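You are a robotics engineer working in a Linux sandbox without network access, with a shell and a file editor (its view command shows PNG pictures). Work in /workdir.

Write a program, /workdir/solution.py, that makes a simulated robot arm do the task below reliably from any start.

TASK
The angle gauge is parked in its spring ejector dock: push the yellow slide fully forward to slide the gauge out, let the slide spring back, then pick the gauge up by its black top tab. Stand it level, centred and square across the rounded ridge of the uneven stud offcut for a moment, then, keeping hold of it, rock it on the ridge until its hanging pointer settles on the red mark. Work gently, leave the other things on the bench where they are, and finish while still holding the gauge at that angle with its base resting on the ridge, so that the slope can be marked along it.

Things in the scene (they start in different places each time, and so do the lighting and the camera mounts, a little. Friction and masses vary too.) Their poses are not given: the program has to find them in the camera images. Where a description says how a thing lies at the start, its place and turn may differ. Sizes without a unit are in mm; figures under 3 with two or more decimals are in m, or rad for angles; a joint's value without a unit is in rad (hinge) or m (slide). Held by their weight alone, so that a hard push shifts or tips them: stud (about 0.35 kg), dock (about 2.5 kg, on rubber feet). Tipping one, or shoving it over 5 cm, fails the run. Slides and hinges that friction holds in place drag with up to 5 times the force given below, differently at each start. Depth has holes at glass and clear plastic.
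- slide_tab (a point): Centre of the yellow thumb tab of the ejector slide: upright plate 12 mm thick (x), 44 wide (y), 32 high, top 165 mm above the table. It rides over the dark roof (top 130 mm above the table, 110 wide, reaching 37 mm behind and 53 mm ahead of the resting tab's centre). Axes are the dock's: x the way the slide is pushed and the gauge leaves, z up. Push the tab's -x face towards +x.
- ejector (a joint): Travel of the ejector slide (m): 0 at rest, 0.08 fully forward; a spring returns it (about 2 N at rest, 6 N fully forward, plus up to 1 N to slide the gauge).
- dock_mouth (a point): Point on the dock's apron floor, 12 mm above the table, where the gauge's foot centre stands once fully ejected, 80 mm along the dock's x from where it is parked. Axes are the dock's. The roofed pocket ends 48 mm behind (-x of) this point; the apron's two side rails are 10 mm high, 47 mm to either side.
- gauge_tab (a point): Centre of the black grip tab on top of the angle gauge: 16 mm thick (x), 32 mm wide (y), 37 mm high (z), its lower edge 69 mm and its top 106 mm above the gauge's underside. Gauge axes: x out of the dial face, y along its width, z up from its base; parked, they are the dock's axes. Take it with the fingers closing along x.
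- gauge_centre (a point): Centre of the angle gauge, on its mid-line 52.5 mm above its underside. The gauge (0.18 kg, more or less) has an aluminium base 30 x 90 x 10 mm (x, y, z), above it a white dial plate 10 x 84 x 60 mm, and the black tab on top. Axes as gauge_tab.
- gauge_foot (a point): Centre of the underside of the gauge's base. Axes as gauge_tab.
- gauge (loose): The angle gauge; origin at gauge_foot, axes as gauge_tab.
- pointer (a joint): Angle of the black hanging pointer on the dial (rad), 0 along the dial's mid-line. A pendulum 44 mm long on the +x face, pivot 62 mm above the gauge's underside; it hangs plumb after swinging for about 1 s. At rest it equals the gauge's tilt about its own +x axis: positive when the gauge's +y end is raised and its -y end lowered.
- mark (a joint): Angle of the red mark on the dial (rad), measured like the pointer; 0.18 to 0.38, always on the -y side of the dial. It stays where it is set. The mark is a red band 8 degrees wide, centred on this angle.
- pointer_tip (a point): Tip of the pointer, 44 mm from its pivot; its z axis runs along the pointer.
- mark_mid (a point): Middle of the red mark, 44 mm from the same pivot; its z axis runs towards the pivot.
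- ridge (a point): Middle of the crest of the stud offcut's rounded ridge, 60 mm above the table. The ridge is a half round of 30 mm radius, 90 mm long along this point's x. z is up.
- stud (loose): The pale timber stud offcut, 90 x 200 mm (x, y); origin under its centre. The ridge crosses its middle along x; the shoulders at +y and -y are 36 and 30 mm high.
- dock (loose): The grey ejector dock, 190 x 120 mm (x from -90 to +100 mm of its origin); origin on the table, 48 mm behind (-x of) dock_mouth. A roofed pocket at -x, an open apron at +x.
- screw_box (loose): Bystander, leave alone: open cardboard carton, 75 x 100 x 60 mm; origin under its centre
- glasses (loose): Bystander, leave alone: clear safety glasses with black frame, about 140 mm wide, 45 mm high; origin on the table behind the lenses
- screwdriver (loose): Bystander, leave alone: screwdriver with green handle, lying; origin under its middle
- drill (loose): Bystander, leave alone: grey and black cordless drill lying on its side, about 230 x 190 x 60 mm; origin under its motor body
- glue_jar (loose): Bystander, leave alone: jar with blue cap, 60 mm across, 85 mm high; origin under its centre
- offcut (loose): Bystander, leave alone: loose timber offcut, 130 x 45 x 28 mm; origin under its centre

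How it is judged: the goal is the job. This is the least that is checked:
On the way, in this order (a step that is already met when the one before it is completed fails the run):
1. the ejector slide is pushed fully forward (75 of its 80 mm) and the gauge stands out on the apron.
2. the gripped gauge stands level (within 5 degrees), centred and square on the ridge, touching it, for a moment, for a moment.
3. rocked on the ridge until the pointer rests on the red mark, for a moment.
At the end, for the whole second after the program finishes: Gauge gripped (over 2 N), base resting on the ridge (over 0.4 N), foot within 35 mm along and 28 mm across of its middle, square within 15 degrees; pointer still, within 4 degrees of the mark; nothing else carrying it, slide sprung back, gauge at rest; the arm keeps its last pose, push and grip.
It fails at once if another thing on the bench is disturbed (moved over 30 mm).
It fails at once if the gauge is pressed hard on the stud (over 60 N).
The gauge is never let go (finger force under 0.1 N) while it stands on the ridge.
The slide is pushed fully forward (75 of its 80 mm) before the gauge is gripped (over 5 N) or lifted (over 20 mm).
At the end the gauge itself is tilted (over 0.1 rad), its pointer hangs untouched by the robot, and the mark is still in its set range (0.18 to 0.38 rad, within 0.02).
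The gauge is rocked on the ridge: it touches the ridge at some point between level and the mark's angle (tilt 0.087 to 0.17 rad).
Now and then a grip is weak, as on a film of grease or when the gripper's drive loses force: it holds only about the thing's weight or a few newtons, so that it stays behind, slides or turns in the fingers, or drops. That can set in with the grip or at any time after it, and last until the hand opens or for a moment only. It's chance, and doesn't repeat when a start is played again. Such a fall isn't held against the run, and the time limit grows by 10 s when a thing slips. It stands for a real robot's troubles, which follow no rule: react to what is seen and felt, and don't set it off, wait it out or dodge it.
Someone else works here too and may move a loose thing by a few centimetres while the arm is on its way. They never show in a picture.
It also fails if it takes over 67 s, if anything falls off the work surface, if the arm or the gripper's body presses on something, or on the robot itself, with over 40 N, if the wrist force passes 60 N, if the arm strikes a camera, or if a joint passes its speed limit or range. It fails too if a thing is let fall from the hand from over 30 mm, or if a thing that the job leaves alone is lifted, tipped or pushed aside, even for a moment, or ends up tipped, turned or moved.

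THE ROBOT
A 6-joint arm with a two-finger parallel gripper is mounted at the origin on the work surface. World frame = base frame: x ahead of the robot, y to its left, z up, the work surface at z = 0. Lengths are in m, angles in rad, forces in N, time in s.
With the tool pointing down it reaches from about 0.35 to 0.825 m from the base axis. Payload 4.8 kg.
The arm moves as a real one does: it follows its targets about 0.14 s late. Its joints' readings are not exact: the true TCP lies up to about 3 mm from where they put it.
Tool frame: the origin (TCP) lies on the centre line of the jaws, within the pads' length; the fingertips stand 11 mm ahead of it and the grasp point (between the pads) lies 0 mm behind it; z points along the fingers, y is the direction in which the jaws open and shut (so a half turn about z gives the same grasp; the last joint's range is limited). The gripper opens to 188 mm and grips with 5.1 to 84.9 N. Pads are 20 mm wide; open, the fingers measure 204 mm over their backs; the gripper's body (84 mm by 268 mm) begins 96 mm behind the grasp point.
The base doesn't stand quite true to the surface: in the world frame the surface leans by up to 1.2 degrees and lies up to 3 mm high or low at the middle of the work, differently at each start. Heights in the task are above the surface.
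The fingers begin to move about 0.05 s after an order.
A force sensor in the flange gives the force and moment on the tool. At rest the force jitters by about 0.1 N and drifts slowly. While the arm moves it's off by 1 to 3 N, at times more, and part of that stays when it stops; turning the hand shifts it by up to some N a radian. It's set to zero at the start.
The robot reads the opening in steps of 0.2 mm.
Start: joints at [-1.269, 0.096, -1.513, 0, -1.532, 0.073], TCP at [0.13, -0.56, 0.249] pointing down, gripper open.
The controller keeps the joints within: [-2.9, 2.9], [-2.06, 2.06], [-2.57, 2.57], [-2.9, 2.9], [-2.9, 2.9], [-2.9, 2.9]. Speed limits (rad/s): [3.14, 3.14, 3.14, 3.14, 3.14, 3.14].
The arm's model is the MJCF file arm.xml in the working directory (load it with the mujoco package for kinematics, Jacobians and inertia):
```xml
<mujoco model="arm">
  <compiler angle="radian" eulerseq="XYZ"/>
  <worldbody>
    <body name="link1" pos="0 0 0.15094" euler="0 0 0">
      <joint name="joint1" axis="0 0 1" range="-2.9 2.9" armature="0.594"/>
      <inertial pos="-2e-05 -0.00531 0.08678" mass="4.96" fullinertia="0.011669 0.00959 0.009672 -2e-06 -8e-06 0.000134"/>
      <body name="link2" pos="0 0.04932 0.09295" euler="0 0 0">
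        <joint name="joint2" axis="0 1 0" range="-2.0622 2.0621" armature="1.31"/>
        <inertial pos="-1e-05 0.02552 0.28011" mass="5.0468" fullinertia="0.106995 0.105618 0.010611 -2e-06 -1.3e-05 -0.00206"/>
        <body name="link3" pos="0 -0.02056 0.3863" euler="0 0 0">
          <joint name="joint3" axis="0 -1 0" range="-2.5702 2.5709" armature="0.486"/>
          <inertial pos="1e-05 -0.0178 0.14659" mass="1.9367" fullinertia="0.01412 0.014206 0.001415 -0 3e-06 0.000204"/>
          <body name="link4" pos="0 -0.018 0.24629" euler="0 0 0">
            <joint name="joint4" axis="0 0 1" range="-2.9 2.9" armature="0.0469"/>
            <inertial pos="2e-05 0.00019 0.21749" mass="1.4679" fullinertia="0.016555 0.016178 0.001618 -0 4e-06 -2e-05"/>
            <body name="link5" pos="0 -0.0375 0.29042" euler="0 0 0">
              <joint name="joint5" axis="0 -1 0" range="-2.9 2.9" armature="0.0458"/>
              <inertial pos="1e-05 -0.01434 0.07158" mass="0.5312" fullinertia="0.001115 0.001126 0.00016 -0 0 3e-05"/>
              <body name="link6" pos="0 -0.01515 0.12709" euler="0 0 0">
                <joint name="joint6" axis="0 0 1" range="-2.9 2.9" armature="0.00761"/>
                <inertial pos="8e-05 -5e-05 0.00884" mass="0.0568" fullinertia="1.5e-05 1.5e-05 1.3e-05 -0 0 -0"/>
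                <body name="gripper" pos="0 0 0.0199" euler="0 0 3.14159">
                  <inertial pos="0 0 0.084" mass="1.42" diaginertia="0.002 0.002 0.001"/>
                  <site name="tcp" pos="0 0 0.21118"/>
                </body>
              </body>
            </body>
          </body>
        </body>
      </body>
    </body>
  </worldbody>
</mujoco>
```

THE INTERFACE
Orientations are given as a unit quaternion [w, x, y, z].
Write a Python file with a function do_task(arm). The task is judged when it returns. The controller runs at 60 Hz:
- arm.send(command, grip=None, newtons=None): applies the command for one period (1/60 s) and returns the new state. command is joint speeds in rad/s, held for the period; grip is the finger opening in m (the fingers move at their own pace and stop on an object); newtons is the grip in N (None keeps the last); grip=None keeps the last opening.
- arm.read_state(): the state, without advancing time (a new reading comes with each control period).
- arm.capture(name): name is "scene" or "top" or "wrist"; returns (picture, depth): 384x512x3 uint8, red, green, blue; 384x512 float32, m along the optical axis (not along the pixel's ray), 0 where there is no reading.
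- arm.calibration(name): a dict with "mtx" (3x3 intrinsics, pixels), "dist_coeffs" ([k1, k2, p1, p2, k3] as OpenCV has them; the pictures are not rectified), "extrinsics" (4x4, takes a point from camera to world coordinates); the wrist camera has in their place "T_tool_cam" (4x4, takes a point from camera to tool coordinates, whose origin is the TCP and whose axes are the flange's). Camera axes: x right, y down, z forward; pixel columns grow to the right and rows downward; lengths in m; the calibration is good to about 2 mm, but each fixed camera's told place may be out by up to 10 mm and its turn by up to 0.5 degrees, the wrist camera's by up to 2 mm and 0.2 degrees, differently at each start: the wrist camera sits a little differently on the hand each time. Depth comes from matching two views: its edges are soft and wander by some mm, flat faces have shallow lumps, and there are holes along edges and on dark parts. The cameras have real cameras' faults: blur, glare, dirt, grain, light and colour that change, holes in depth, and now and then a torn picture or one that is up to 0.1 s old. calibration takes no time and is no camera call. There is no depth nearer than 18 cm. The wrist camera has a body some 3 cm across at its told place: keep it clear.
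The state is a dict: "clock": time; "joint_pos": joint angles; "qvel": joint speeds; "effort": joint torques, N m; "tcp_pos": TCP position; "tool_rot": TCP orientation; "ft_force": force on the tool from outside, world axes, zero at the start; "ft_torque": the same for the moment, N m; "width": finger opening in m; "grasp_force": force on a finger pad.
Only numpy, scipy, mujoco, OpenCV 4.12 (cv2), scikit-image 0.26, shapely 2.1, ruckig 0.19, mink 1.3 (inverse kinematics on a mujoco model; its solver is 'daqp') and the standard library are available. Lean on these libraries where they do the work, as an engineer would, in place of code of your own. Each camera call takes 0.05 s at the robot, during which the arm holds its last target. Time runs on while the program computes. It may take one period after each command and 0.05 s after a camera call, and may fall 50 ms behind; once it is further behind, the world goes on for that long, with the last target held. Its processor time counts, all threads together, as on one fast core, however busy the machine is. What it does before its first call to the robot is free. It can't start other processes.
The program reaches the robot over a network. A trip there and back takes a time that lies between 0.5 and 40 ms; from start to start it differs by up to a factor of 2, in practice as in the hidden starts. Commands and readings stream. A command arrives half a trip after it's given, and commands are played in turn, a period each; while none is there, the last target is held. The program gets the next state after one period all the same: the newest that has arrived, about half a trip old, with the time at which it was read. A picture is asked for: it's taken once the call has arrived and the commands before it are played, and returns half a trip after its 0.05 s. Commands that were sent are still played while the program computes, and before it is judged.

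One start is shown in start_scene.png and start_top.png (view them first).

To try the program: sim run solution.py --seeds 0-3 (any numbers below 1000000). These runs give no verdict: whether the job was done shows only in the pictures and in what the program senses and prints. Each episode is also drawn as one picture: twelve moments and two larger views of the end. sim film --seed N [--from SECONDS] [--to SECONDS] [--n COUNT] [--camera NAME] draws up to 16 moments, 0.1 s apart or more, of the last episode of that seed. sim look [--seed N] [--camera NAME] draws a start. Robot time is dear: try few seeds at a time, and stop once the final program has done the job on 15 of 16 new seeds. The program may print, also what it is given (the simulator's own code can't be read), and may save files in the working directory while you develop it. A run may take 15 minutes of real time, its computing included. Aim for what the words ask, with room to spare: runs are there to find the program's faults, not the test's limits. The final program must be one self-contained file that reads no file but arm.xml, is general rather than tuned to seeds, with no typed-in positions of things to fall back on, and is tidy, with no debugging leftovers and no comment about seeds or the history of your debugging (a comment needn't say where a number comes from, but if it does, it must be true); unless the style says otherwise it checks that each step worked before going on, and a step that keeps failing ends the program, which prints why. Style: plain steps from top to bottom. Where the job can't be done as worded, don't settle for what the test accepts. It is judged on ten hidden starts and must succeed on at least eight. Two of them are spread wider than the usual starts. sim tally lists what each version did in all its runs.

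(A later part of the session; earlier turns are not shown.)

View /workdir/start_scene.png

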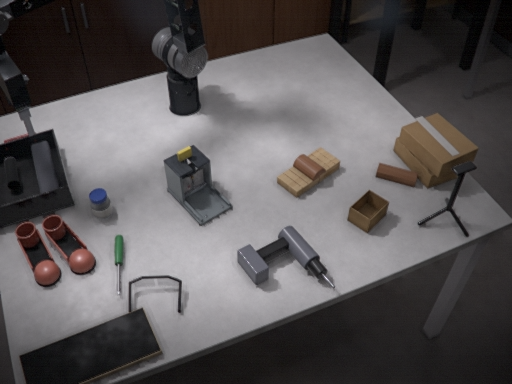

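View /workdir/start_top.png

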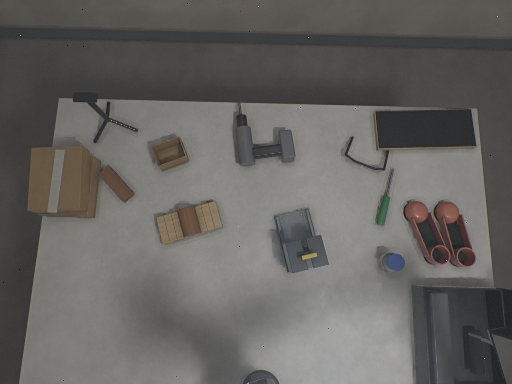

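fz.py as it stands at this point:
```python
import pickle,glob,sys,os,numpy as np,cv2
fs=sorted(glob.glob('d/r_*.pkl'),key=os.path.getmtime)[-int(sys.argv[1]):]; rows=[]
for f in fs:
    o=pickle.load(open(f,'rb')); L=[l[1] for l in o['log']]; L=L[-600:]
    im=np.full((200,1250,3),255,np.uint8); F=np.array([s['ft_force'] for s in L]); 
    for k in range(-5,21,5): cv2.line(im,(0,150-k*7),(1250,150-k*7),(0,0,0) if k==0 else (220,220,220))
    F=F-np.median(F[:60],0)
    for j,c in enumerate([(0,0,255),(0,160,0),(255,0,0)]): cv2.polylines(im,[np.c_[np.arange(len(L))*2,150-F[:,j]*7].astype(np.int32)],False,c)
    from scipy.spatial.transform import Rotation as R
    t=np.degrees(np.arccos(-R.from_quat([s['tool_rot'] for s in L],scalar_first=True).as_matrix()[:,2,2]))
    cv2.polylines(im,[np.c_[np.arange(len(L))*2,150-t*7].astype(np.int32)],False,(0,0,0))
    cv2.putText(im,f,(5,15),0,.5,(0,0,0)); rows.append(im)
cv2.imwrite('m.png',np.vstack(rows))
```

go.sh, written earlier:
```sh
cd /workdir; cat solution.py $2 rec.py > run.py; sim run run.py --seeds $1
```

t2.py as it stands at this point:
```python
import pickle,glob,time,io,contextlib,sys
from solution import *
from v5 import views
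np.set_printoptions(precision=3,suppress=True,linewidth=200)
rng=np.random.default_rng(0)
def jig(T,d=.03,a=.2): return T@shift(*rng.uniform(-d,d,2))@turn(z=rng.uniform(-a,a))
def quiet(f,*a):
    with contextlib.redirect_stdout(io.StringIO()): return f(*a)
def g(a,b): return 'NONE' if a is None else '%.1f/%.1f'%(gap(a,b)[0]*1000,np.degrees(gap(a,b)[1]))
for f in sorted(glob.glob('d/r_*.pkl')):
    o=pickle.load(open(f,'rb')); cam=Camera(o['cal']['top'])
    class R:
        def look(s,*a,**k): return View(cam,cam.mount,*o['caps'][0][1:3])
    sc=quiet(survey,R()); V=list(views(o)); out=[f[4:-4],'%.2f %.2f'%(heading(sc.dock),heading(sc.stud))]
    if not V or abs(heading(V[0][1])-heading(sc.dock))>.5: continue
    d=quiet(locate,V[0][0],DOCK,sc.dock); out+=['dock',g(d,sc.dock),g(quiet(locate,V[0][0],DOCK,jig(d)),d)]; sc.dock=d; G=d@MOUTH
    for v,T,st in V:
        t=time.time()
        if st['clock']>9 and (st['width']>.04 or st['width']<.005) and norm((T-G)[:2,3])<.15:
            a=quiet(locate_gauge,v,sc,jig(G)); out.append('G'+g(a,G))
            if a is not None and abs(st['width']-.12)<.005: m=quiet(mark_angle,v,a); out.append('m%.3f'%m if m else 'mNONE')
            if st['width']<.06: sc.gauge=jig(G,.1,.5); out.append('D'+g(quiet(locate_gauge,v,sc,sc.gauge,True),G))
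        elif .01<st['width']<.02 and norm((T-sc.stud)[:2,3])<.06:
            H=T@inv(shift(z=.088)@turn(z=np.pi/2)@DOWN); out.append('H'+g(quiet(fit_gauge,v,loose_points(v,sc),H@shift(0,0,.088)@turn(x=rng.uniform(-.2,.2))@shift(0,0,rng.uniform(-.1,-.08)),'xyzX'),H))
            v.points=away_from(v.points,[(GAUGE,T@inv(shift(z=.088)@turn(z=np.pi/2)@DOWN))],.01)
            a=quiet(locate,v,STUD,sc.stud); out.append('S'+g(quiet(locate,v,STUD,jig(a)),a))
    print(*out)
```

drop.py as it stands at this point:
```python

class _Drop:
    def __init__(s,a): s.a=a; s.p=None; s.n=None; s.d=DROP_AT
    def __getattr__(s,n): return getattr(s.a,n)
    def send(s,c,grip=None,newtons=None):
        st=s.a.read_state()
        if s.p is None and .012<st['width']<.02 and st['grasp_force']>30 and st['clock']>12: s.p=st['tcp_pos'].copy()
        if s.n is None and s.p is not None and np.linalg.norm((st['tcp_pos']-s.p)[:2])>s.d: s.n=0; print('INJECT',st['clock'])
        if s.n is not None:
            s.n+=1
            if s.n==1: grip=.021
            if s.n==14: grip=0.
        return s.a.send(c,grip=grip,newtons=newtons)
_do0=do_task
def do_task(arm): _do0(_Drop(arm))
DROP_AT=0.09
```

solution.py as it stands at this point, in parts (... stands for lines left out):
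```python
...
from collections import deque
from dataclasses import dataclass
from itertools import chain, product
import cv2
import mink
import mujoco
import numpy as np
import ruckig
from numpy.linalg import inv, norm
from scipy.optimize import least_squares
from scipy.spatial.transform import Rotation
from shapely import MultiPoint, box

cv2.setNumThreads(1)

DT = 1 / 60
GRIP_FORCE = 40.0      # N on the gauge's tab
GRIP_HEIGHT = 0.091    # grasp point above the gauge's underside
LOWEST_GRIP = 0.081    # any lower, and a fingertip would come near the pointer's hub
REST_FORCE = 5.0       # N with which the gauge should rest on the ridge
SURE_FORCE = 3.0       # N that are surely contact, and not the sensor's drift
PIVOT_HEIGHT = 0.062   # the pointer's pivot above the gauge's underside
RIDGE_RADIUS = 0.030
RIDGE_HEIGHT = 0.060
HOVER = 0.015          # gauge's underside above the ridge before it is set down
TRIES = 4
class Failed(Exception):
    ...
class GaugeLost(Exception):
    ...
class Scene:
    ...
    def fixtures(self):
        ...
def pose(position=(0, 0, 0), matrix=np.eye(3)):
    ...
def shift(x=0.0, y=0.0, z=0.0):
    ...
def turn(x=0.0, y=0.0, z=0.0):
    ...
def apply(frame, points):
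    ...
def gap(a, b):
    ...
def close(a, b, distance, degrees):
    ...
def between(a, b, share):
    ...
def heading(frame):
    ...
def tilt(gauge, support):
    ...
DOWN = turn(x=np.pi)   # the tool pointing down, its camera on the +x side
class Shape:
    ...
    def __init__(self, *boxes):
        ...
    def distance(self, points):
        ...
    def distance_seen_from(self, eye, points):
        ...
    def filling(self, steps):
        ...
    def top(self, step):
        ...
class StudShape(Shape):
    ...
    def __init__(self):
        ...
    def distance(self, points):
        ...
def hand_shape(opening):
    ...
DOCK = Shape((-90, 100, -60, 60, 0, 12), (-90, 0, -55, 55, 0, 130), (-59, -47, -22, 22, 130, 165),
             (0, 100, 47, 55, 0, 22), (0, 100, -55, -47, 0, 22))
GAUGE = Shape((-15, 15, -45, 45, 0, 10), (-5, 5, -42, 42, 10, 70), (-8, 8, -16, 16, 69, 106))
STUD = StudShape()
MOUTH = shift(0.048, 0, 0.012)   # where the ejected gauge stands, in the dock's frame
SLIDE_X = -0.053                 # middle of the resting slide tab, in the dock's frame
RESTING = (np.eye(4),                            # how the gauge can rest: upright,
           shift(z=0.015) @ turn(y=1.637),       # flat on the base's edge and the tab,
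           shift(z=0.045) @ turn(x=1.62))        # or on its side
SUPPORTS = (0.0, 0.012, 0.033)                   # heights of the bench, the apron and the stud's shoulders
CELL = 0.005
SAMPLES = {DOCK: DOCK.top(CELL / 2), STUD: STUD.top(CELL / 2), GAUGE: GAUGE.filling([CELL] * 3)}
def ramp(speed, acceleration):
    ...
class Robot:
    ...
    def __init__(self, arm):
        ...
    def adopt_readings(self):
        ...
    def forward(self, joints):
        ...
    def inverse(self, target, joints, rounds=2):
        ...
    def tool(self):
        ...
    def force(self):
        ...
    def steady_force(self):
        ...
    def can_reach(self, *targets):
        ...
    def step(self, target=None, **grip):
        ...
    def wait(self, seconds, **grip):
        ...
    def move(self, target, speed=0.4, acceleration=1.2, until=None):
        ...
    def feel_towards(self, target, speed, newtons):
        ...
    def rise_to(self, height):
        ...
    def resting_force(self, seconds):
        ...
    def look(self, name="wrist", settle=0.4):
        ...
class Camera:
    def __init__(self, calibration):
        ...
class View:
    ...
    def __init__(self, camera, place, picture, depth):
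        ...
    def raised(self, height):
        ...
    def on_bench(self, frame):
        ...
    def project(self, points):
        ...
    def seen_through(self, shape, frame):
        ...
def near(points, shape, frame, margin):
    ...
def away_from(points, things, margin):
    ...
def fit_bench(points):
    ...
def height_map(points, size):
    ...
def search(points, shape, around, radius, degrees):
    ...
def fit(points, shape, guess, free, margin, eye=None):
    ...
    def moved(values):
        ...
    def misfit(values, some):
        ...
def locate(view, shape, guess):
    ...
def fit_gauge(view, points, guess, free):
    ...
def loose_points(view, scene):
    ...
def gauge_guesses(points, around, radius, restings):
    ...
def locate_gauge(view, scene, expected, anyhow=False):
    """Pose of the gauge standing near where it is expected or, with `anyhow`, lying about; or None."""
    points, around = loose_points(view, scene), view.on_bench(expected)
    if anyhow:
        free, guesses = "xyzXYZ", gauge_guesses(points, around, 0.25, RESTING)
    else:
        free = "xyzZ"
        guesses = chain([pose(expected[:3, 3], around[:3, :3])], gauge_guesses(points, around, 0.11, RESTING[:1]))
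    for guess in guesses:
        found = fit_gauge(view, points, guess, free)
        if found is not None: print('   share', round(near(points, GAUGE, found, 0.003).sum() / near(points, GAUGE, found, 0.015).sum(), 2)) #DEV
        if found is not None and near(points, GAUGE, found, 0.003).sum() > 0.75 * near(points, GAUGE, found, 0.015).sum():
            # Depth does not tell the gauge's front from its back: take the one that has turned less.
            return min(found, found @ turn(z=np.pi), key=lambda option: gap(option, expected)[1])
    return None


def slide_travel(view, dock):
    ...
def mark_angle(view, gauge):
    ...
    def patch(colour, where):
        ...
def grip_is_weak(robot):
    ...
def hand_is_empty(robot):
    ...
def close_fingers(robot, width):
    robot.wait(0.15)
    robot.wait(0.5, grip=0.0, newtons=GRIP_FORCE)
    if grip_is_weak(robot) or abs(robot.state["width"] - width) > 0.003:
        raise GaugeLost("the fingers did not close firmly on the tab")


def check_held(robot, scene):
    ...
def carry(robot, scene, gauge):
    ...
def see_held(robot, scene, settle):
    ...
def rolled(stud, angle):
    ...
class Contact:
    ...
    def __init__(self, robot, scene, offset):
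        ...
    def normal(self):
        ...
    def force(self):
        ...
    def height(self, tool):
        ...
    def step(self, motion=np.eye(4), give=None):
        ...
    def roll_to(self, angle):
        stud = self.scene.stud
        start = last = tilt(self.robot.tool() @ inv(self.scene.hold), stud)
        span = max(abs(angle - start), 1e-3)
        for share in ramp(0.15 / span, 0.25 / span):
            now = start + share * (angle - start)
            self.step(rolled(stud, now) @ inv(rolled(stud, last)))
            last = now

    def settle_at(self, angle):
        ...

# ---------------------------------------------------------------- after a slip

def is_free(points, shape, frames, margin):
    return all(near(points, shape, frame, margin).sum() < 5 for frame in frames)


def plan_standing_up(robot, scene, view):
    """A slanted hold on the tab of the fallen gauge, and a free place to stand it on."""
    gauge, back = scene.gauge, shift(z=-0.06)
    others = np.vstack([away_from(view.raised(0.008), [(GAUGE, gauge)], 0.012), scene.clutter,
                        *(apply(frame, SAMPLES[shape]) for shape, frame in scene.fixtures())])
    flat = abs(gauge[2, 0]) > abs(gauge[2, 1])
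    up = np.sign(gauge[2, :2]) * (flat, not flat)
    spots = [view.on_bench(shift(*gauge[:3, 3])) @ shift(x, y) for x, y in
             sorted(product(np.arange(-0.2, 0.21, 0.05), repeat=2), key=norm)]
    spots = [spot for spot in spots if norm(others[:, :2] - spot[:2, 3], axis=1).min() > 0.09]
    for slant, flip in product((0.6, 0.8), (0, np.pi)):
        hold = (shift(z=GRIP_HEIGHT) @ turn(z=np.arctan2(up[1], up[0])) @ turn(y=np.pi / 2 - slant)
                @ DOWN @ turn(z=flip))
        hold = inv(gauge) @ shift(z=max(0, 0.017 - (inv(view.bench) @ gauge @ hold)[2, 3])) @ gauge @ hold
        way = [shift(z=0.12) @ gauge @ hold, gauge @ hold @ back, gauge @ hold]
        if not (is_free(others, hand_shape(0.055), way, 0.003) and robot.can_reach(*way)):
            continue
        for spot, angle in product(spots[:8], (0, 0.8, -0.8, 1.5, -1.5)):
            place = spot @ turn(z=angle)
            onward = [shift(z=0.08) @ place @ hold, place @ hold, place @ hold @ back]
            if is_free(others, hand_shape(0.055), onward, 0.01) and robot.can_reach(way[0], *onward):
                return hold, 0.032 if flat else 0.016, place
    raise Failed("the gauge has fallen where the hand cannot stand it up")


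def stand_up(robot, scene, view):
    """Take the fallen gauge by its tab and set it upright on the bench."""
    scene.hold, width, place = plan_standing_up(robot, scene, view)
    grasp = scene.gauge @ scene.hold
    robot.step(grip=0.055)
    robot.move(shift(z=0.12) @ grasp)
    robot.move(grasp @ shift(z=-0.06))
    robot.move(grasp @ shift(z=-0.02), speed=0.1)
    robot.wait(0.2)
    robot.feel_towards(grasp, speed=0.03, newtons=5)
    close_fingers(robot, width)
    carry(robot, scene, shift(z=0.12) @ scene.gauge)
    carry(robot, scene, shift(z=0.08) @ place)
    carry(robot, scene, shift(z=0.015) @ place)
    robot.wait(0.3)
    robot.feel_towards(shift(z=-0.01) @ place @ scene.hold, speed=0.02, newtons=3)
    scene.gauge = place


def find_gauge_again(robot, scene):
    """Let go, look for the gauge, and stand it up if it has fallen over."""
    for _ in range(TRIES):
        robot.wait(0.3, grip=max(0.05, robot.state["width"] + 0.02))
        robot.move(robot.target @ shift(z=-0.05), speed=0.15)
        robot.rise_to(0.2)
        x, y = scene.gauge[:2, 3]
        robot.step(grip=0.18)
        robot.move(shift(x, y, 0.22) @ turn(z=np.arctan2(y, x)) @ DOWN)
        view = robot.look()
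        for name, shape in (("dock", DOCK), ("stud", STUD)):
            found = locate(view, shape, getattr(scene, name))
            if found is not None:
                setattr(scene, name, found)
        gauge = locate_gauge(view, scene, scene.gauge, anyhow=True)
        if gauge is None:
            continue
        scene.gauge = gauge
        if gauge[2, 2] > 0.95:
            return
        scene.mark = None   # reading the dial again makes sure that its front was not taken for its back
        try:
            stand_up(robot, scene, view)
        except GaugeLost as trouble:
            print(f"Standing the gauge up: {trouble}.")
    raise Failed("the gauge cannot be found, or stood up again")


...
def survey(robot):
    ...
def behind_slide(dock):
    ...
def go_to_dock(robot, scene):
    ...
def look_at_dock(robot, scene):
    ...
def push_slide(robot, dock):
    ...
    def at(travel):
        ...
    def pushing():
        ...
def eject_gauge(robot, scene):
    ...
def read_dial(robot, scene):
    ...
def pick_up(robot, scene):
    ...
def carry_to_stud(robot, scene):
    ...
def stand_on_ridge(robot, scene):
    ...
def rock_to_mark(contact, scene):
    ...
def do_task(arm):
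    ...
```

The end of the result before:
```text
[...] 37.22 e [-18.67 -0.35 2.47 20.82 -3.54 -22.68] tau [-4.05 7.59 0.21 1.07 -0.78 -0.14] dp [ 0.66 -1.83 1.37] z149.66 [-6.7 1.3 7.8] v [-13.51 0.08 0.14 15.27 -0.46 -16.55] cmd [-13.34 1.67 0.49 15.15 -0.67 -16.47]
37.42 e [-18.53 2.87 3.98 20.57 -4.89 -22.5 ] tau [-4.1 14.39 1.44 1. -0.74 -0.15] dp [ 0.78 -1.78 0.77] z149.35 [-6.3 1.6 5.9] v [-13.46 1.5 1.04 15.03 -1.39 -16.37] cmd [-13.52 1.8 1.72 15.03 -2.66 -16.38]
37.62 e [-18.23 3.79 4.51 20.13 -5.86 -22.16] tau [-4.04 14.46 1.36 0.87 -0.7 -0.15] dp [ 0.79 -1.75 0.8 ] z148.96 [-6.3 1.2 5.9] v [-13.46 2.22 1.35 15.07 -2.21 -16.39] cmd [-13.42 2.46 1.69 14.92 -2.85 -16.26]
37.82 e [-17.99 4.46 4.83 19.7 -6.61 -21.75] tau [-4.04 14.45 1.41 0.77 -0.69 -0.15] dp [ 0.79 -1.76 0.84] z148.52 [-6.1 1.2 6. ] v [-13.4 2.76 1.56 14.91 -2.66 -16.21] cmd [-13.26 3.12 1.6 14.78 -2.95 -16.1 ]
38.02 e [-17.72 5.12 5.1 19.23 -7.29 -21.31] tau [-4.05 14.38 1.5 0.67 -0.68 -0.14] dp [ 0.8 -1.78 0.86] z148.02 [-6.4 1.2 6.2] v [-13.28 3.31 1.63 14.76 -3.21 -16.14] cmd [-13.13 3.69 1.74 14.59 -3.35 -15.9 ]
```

```bash
cd /workdir; python - <<'E'
s=open('solution.py').read()
def rep(a,b):
    global s
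    assert a in s,a
    s=s.replace(a,b)
def block(a,b,new):
    global s
    i=s.index(a); j=s.index(b,i) if b else len(s); s=s[:i]+new+s[j:]
rep("ramp(0.15 / span, 0.25 / span)","ramp(0.09 / span, 0.06 / span)")
rep("from scipy.spatial.transform","from scipy.spatial import KDTree\nfrom scipy.spatial.transform")
rep('''        free, guesses = "xyzXYZ", gauge_guesses(points, around, 0.25, RESTING)
''','''        new = KDTree(scene.clutter[:, :2]).query(points[:, :2])[0] > 0.015
        free, guesses = "xyzXYZ", gauge_guesses(points[new], around, 0.25, RESTING)
''')
block("def plan_standing_up","def find_gauge_again",'''def plan_standing_up(robot, scene, view):
    """A slanted hold on the fallen gauge, its width there, and a free place to stand it on."""
    gauge, back = scene.gauge, shift(z=-0.06)
    others = np.vstack([away_from(view.raised(0.008), [(GAUGE, gauge)], 0.008), scene.clutter,
                        *(apply(frame, SAMPLES[shape]) for shape, frame in scene.fixtures())])
    flat = abs(gauge[2, 0]) > abs(gauge[2, 1])
    up = np.sign(gauge[2, :2]) * (flat, not flat)
    grips = ((0.048, 0.084), (GRIP_HEIGHT, 0.032)) if flat else ((GRIP_HEIGHT, 0.016),)   # plate or tab
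    spots = [view.on_bench(shift(*gauge[:3, 3])) @ shift(x, y) for x, y in
             sorted(product(np.arange(-0.25, 0.26, 0.05), repeat=2), key=norm)]
    spots = [spot for spot in spots if norm(others[:, :2] - spot[:2, 3], axis=1).min() > 0.09]
    for (height, width), slant, flip in product(grips, (0.6, 0.35), (0, np.pi)):
        hold = shift(z=height) @ turn(z=np.arctan2(up[1], up[0])) @ turn(y=np.pi / 2 - slant) @ DOWN @ turn(z=flip)
        too_low = max(0, 0.017 - (inv(view.bench) @ gauge @ hold)[2, 3])   # for the fingertips to clear the bench
        hold = inv(gauge) @ shift(z=too_low) @ gauge @ hold
        hand = hand_shape(width + 0.02)
        way = [shift(z=0.15) @ gauge @ hold, gauge @ hold @ back, gauge @ hold]
        if not (is_free(others, hand, way, 0.003) and robot.can_reach(*way)):
            continue
        for spot, angle in product(spots[:8], (0, 0.7, -0.7)):
            place = spot @ turn(z=np.arctan2(spot[1, 3], spot[0, 3]) + angle)
            onward = [shift(z=0.15) @ place @ hold, place @ hold, place @ hold @ back]
            if is_free(others, hand, onward, 0.01) and robot.can_reach(way[0], *onward):
                return hold, width, place
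    raise Failed("the gauge has fallen where the hand cannot stand it up")


def stand_up(robot, scene, view):
    """Take the fallen gauge with the hand slanted, and set it upright on the bench."""
    scene.hold, width, place = plan_standing_up(robot, scene, view)
    grasp = scene.gauge @ scene.hold
    robot.step(grip=width + 0.02)
    robot.move(shift(z=0.15) @ grasp)
    robot.move(grasp @ shift(z=-0.06))
    robot.move(grasp @ shift(z=-0.025), speed=0.1)
    robot.wait(0.2)
    robot.feel_towards(grasp, speed=0.03, newtons=6)
    close_fingers(robot, width)
    for gauge in (shift(z=0.15) @ scene.gauge, shift(z=0.15) @ place, shift(z=0.012) @ place):
        carry(robot, scene, gauge)
    robot.wait(0.3)
    robot.feel_towards(shift(z=-0.01) @ place @ scene.hold, speed=0.02, newtons=3)
    scene.gauge = place


''')
rep("the fingers did not close firmly on the tab","the fingers did not close firmly on the gauge")
open('solution.py','w').write(s)
E
export OMP_NUM_THREADS=1 OPENBLAS_NUM_THREADS=1; cat > t4.py <<'E'
exec(open('t2.py').read().split("for f in sorted")[0])
o=pickle.load(open('d/lie10.pkl','rb')); cam=Camera(o['cal']['top'])
class R:
    def look(s,*a,**k): return View(cam,cam.mount,*o['caps'][0][1:3])
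sc=quiet(survey,R()); V=list(views(o)); sc.dock=quiet(locate,V[0][0],DOCK,sc.dock); G=sc.dock@MOUTH
for v,T,st in V[-4:]:
    class A:
        calibration=lambda s,n:o['cal'][n]
        read_state=lambda s:st
    r=Robot(A())
    sc.stud=quiet(locate,v,STUD,sc.stud); sc.gauge=pose(T[:3,3],G[:3,:3]); t=time.time()
    a=locate_gauge(v,sc,sc.gauge,True); print(a,time.time()-t); sc.gauge=a; t=time.time()
    try: print(plan_standing_up(r,sc,v))
    except Failed as e: print(e)
    print(time.time()-t)
E
python t4.py
```

```text
   gauge 916 0.67 [ 10.9   -11.822  -4.499] [ 1.553  0.195 19.567]
   gauge 916 0.67 [-10.9    11.822  -4.499] [-1.553 -0.195 19.567]
   gauge 924 0.67 [14.795 -8.395 -4.597] [ 1.562  0.86  34.477]
   gauge 2080 0.0 [-0.418  2.583 -1.439] [2.861 0.368 0.249]
   share 0.96
[[-0.086  0.267  0.96   0.597]
 [ 0.029  0.964 -0.265 -0.003]
 [-0.996  0.006 -0.091  0.015]
 [ 0.     0.     0.     1.   ]] 0.2745695114135742
the gauge has fallen where the hand cannot stand it up
0.16386198997497559
   gauge 758 0.66 [ 0.631  2.046 -4.317] [-2.409 -0.35   1.428]
   gauge 758 0.66 [-0.631 -2.046 -4.317] [2.409 0.35  1.428]
   gauge 903 0.65 [ 10.152 -13.923  -4.616] [ 1.561  0.3   23.546]
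   gauge 2067 0.0 [-0.291  4.436 -0.189] [4.469 0.185 0.106]
   share 0.95
[[-0.083  0.293  0.952  0.598]
 [ 0.026  0.956 -0.292 -0.001]
 [-0.996  0.001 -0.087  0.015]
 [ 0.     0.     0.     1.   ]] 0.28038644790649414
the gauge has fallen where the hand cannot stand it up
0.20115947723388672
   gauge 897 0.67 [ 10.643 -13.291  -4.722] [ 1.876  0.018 20.989]
   gauge 897 0.67 [-10.643  13.291  -4.722] [-1.876 -0.018 20.989]
   gauge 905 0.67 [-6.221 15.773 -4.602] [-1.827 -0.18  10.774]
   gauge 2070 0.0 [-0.423  3.787 -1.465] [4.214 0.388 0.325]
   share 0.96
[[-0.086  0.29   0.953  0.598]
 [ 0.031  0.957 -0.288 -0.001]
 [-0.996  0.005 -0.091  0.015]
 [ 0.     0.     0.     1.   ]] 0.30698490142822266
the gauge has fallen where the hand cannot stand it up
0.17738842964172363
   gauge 906 0.66 [ 10.15  -13.353  -4.61 ] [ 1.549  0.656 23.538]
   gauge 906 0.66 [-10.15   13.353  -4.61 ] [-1.549 -0.656 23.538]
   gauge 938 0.67 [-6.07  14.799 -4.502] [-2.032  0.99  10.16 ]
   gauge 2064 0.0 [-0.316  3.58  -0.332] [3.114 0.26  0.121]
   share 0.96
[[-0.084  0.271  0.959  0.598]
 [ 0.027  0.963 -0.27  -0.002]
 [-0.996  0.003 -0.089  0.015]
 [ 0.     0.     0.     1.   ]] 0.3887624740600586
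the gauge has fallen where the hand cannot stand it up
0.19276976585388184
```

```bash
cd /workdir; export OMP_NUM_THREADS=1 OPENBLAS_NUM_THREADS=1; sed -i 's/product(spots\[:8\], (0, 0.7, -0.7))/product(spots[:8], (0, 0.7, -0.7, 1.4, -1.4))/' solution.py; cat > t5.py <<'E'
exec(open('t4.py').read().split("for v,T,st in V[-4:]")[0])
import solution
v,T,st=V[-1]
class A:
    calibration=lambda s,n:o['cal'][n]
    read_state=lambda s:st
r=Robot(A()); sc.stud=quiet(locate,v,STUD,sc.stud); sc.gauge=pose(T[:3,3],G[:3,:3]); a=sc.gauge=quiet(locate_gauge,v,sc,sc.gauge,True)
f0=solution.is_free; c0=r.can_reach; log=[]
def f(*a): x=f0(*a); log.append('F' if x else 'f'); return x
def c(*a): x=c0(*a); log.append('R' if x else 'r'); return x
solution.is_free=f; r.can_reach=c
def go():
    log.clear(); t=time.time()
    try: h,w,p=plan_standing_up(r,sc,v); print('ok',w,p[:2,3],round(heading(p),2),end=' ')
    except Failed as e: print('FAIL',end=' ')
    print(''.join(log)[:100],round(time.time()-t,2))
go()
v.points=away_from(v.points,[(GAUGE,a)],.01)
for xy in ((.52,-.02),(.42,0.)):
  for rest in (RESTING[1],RESTING[1]@turn(z=np.pi),RESTING[2],RESTING[2]@turn(z=np.pi)):
    for yaw in (0,1.57,3.14,-1.57):
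        sc.gauge=v.on_bench(shift(*xy))@turn(z=yaw)@shift(*-apply(rest,(0,0,.04))[:2])@rest; print(xy,yaw,end=' '); go()
E
python t5.py
```

```text
FAIL ffffffff 0.2
(0.52, -0.02) 0 ok 0.032 [ 0.33 -0.07] 1.19 ffffFrFRfFrfFR 0.21
(0.52, -0.02) 1.57 FAIL ffffffff 0.15
(0.52, -0.02) 3.14 FAIL ffffFrFrff 0.23
(0.52, -0.02) -1.57 FAIL ffffffff 0.15
(0.52, -0.02) 0 ok 0.032 [ 0.33 -0.07] -1.61 ffffFrFRffffFR 0.21
(0.52, -0.02) 1.57 FAIL ffffffff 0.15
(0.52, -0.02) 3.14 FAIL ffffFrFrff 0.21
(0.52, -0.02) -1.57 FAIL ffffffff 0.14
(0.52, -0.02) 0 FAIL ffff 0.13
(0.52, -0.02) 1.57 ok 0.016 [ 0.33 -0.07] -0.21 FrFRFR 0.17
(0.52, -0.02) 3.14 FAIL ffff 0.13
(0.52, -0.02) -1.57 ok 0.016 [0.31 0.03] 0.1 FrFrFRfffffFR 0.19
(0.52, -0.02) 0 FAIL ffff 0.13
(0.52, -0.02) 1.57 ok 0.016 [ 0.33 -0.07] -0.21 FrFRFR 0.17
(0.52, -0.02) 3.14 FAIL ffff 0.13
(0.52, -0.02) -1.57 ok 0.016 [ 0.31 -0.02] -0.06 FrFrFRFR 0.18
(0.42, 0.0) 0 FAIL ffffffff 0.16
(0.42, 0.0) 1.57 FAIL ffffffff 0.16
(0.42, 0.0) 3.14 FAIL FrFrFrFrFrFrFrFr 0.19
(0.42, 0.0) -1.57 FAIL ffffffff 0.15
(0.42, 0.0) 0 FAIL ffffffff 0.14
(0.42, 0.0) 1.57 FAIL ffffffff 0.16
(0.42, 0.0) 3.14 FAIL FrFrFrFrFrFrFrFr 0.22
(0.42, 0.0) -1.57 FAIL ffffffff 0.19
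(0.42, 0.0) 0 FAIL ffff 0.14
(0.42, 0.0) 1.57 FAIL ffff 0.13
(0.42, 0.0) 3.14 FAIL ffff 0.13
(0.42, 0.0) -1.57 FAIL FrFrFrFr 0.16
(0.42, 0.0) 0 FAIL ffff 0.14
(0.42, 0.0) 1.57 FAIL ffff 0.16
(0.42, 0.0) 3.14 FAIL ffff 0.2
(0.42, 0.0) -1.57 FAIL FrFrFrFr 0.23
```

```bash
cd /workdir; sed -i 's/DROP_AT=0.09/DROP_AT=0.13/' drop.py; sh go.sh 5-6 drop.py | grep -v '^       \(share\|slide\|mark\)'; python fz.py 2
```

```text
seed 5: ran (53.58 s, 2.18 s of it while the program computed)
  peaks (forces smoothed over 0.04 s; joint_speed as a share of its limit): {'wrist_N': 12.69, 'joint_speed': 0.85}
  printed:
    survey [ 0.545  0.21  -0.003] -0.17 [ 0.515 -0.215 -0.01 ] -0.21 0.19078947368421054 0.134375
       locate 9441 0.08 [0.006 0.058] [0.542 0.213 0.001]
       locate 9434 0.1 [0.001 0.003] [0.542 0.214 0.001]
    push 7.3 True [0.081 0.    0.002] [ 0.08  -0.001  0.002]
       locate 7662 0.1 [0.    0.008] [0.543 0.215 0.001]
       gauge 1364 0.01 [-1.453  0.403 -0.055] [-0.    -0.     0.647]
    out [-1.453  0.403 -0.055]
       gauge 3273 0.0 [ 0.356 -0.049  0.861] [ 0.   -0.   -0.14]
       gauge 3294 0.0 [-0.51   1.194 -0.017] [0.    0.    0.194]
       gauge 3260 0.0 [ 0.418 -0.481  0.055] [ 0.    -0.    -0.121]
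       gauge 864 0.01 [-1.424  0.627 -0.636] [-0.     0.    -0.545]
       gauge 1339 0.0 [ 0.469 -0.867  0.656] [-0.349  0.    -0.   ]
    INJECT 20.4583
    Looking for the gauge again: the gauge has left the fingers.
       locate 4082 0.33 [0.002 0.02 ] [0.541 0.215 0.001]
       locate 5106 0.06 [0.005 0.021] [ 0.517 -0.212 -0.006]
       gauge 873 0.64 [ 11.22  -11.899  -4.719] [ 1.633  1.307 27.129]
       gauge 873 0.64 [-11.22   11.899  -4.719] [-1.633 -1.307 27.129]
       gauge 887 0.65 [  5.939 -15.962  -4.732] [ 1.835  1.706 16.504]
       gauge 2058 0.0 [-0.333 -3.247 -0.083] [-4.804  0.484 -0.349]
    Standing the gauge up: the fingers did not close firmly on the gauge.
       locate 5208 0.15 [0.001 0.016] [0.542 0.215 0.001]
       locate 4282 0.03 [0.    0.005] [ 0.517 -0.212 -0.006]
       gauge 855 0.64 [-6.363 12.451 -4.762] [-2.041  0.018  3.208]
       gauge 855 0.64 [  6.363 -12.451  -4.762] [ 2.041 -0.018  3.208]
       gauge 796 0.67 [ 5.654  5.382 -4.646] [-2.218 -0.545  4.84 ]
       gauge 2011 0.0 [-0.361  4.545 -3.167] [5.632 0.589 0.381]
    Standing the gauge up: the fingers did not close firmly on the gauge.
       locate 5244 0.15 [0.    0.003] [0.542 0.216 0.001]
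       locate 4271 0.04 [0.    0.002] [ 0.517 -0.212 -0.006]
       gauge 930 0.67 [ 1.379 13.717 -4.576] [-1.746  1.46  -5.787]
       gauge 930 0.67 [ -1.379 -13.717  -4.576] [ 1.746 -1.46  -5.787]
       gauge 932 0.67 [-3.892 13.53  -4.647] [-1.754  1.086  6.564]
       gauge 2065 0.0 [-0.273  2.133 -3.669] [4.504 0.523 0.26 ]
    Stopped: the arm cannot follow the planned way.
    saved 0.3684_0.0131
seed 6: ran (24.82 s, 0.61 s of it while the program computed)
  peaks (forces smoothed over 0.04 s; joint_speed as a share of its limit): {'wrist_N': 12.3, 'joint_speed': 0.53}
  printed:
    survey [0.63  0.11  0.002] 0.17 [ 0.51  -0.275  0.005] 0.31 0.1524122807017544 0.16458333333333333
       locate 9910 0.07 [0.006 0.039] [0.625 0.113 0.002]
    push 6.8 True [0.083 0.    0.003] [0.082 0.003 0.002]
       locate 8226 0.09 [0.    0.016] [0.625 0.113 0.002]
       gauge 1389 0.0 [-1.223  1.244  0.452] [ 0.    -0.     0.319]
    out [-1.223  1.244  0.452]
       gauge 3255 0.0 [ 0.364 -0.777  1.718] [ 0.    -0.    -0.029]
       gauge 3271 0.0 [0.135 0.407 0.04 ] [-0.     0.    -0.052]
       gauge 3253 0.0 [ 0.04  -0.851  0.019] [ 0.     0.    -0.111]
       gauge 899 0.01 [-0.174 -1.046 -1.022] [-0.    -0.    -0.361]
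       gauge 1429 0.0 [-0.428  2.897  0.522] [-0.149  0.    -0.   ]
    INJECT 19.825
    Looking for the gauge again: the gauge has left the fingers.
       locate 4391 0.01 [0.002 0.019] [0.624 0.114 0.003]
       locate 28 0.36 [0.097 0.05 ] [ 0.584 -0.213  0.002]
       gauge 1742 0.0 [ 9.519  3.743 -3.205] [  3.366 -36.392  10.333]
    Stopped: the gauge has fallen where the hand cannot stand it up.
    saved 0.4111_0.0050
seed 5 drawn, picture: /workdir/pics/film_27_5.png
seed 6 drawn, picture: /workdir/pics/film_27_6.png
2 run
```

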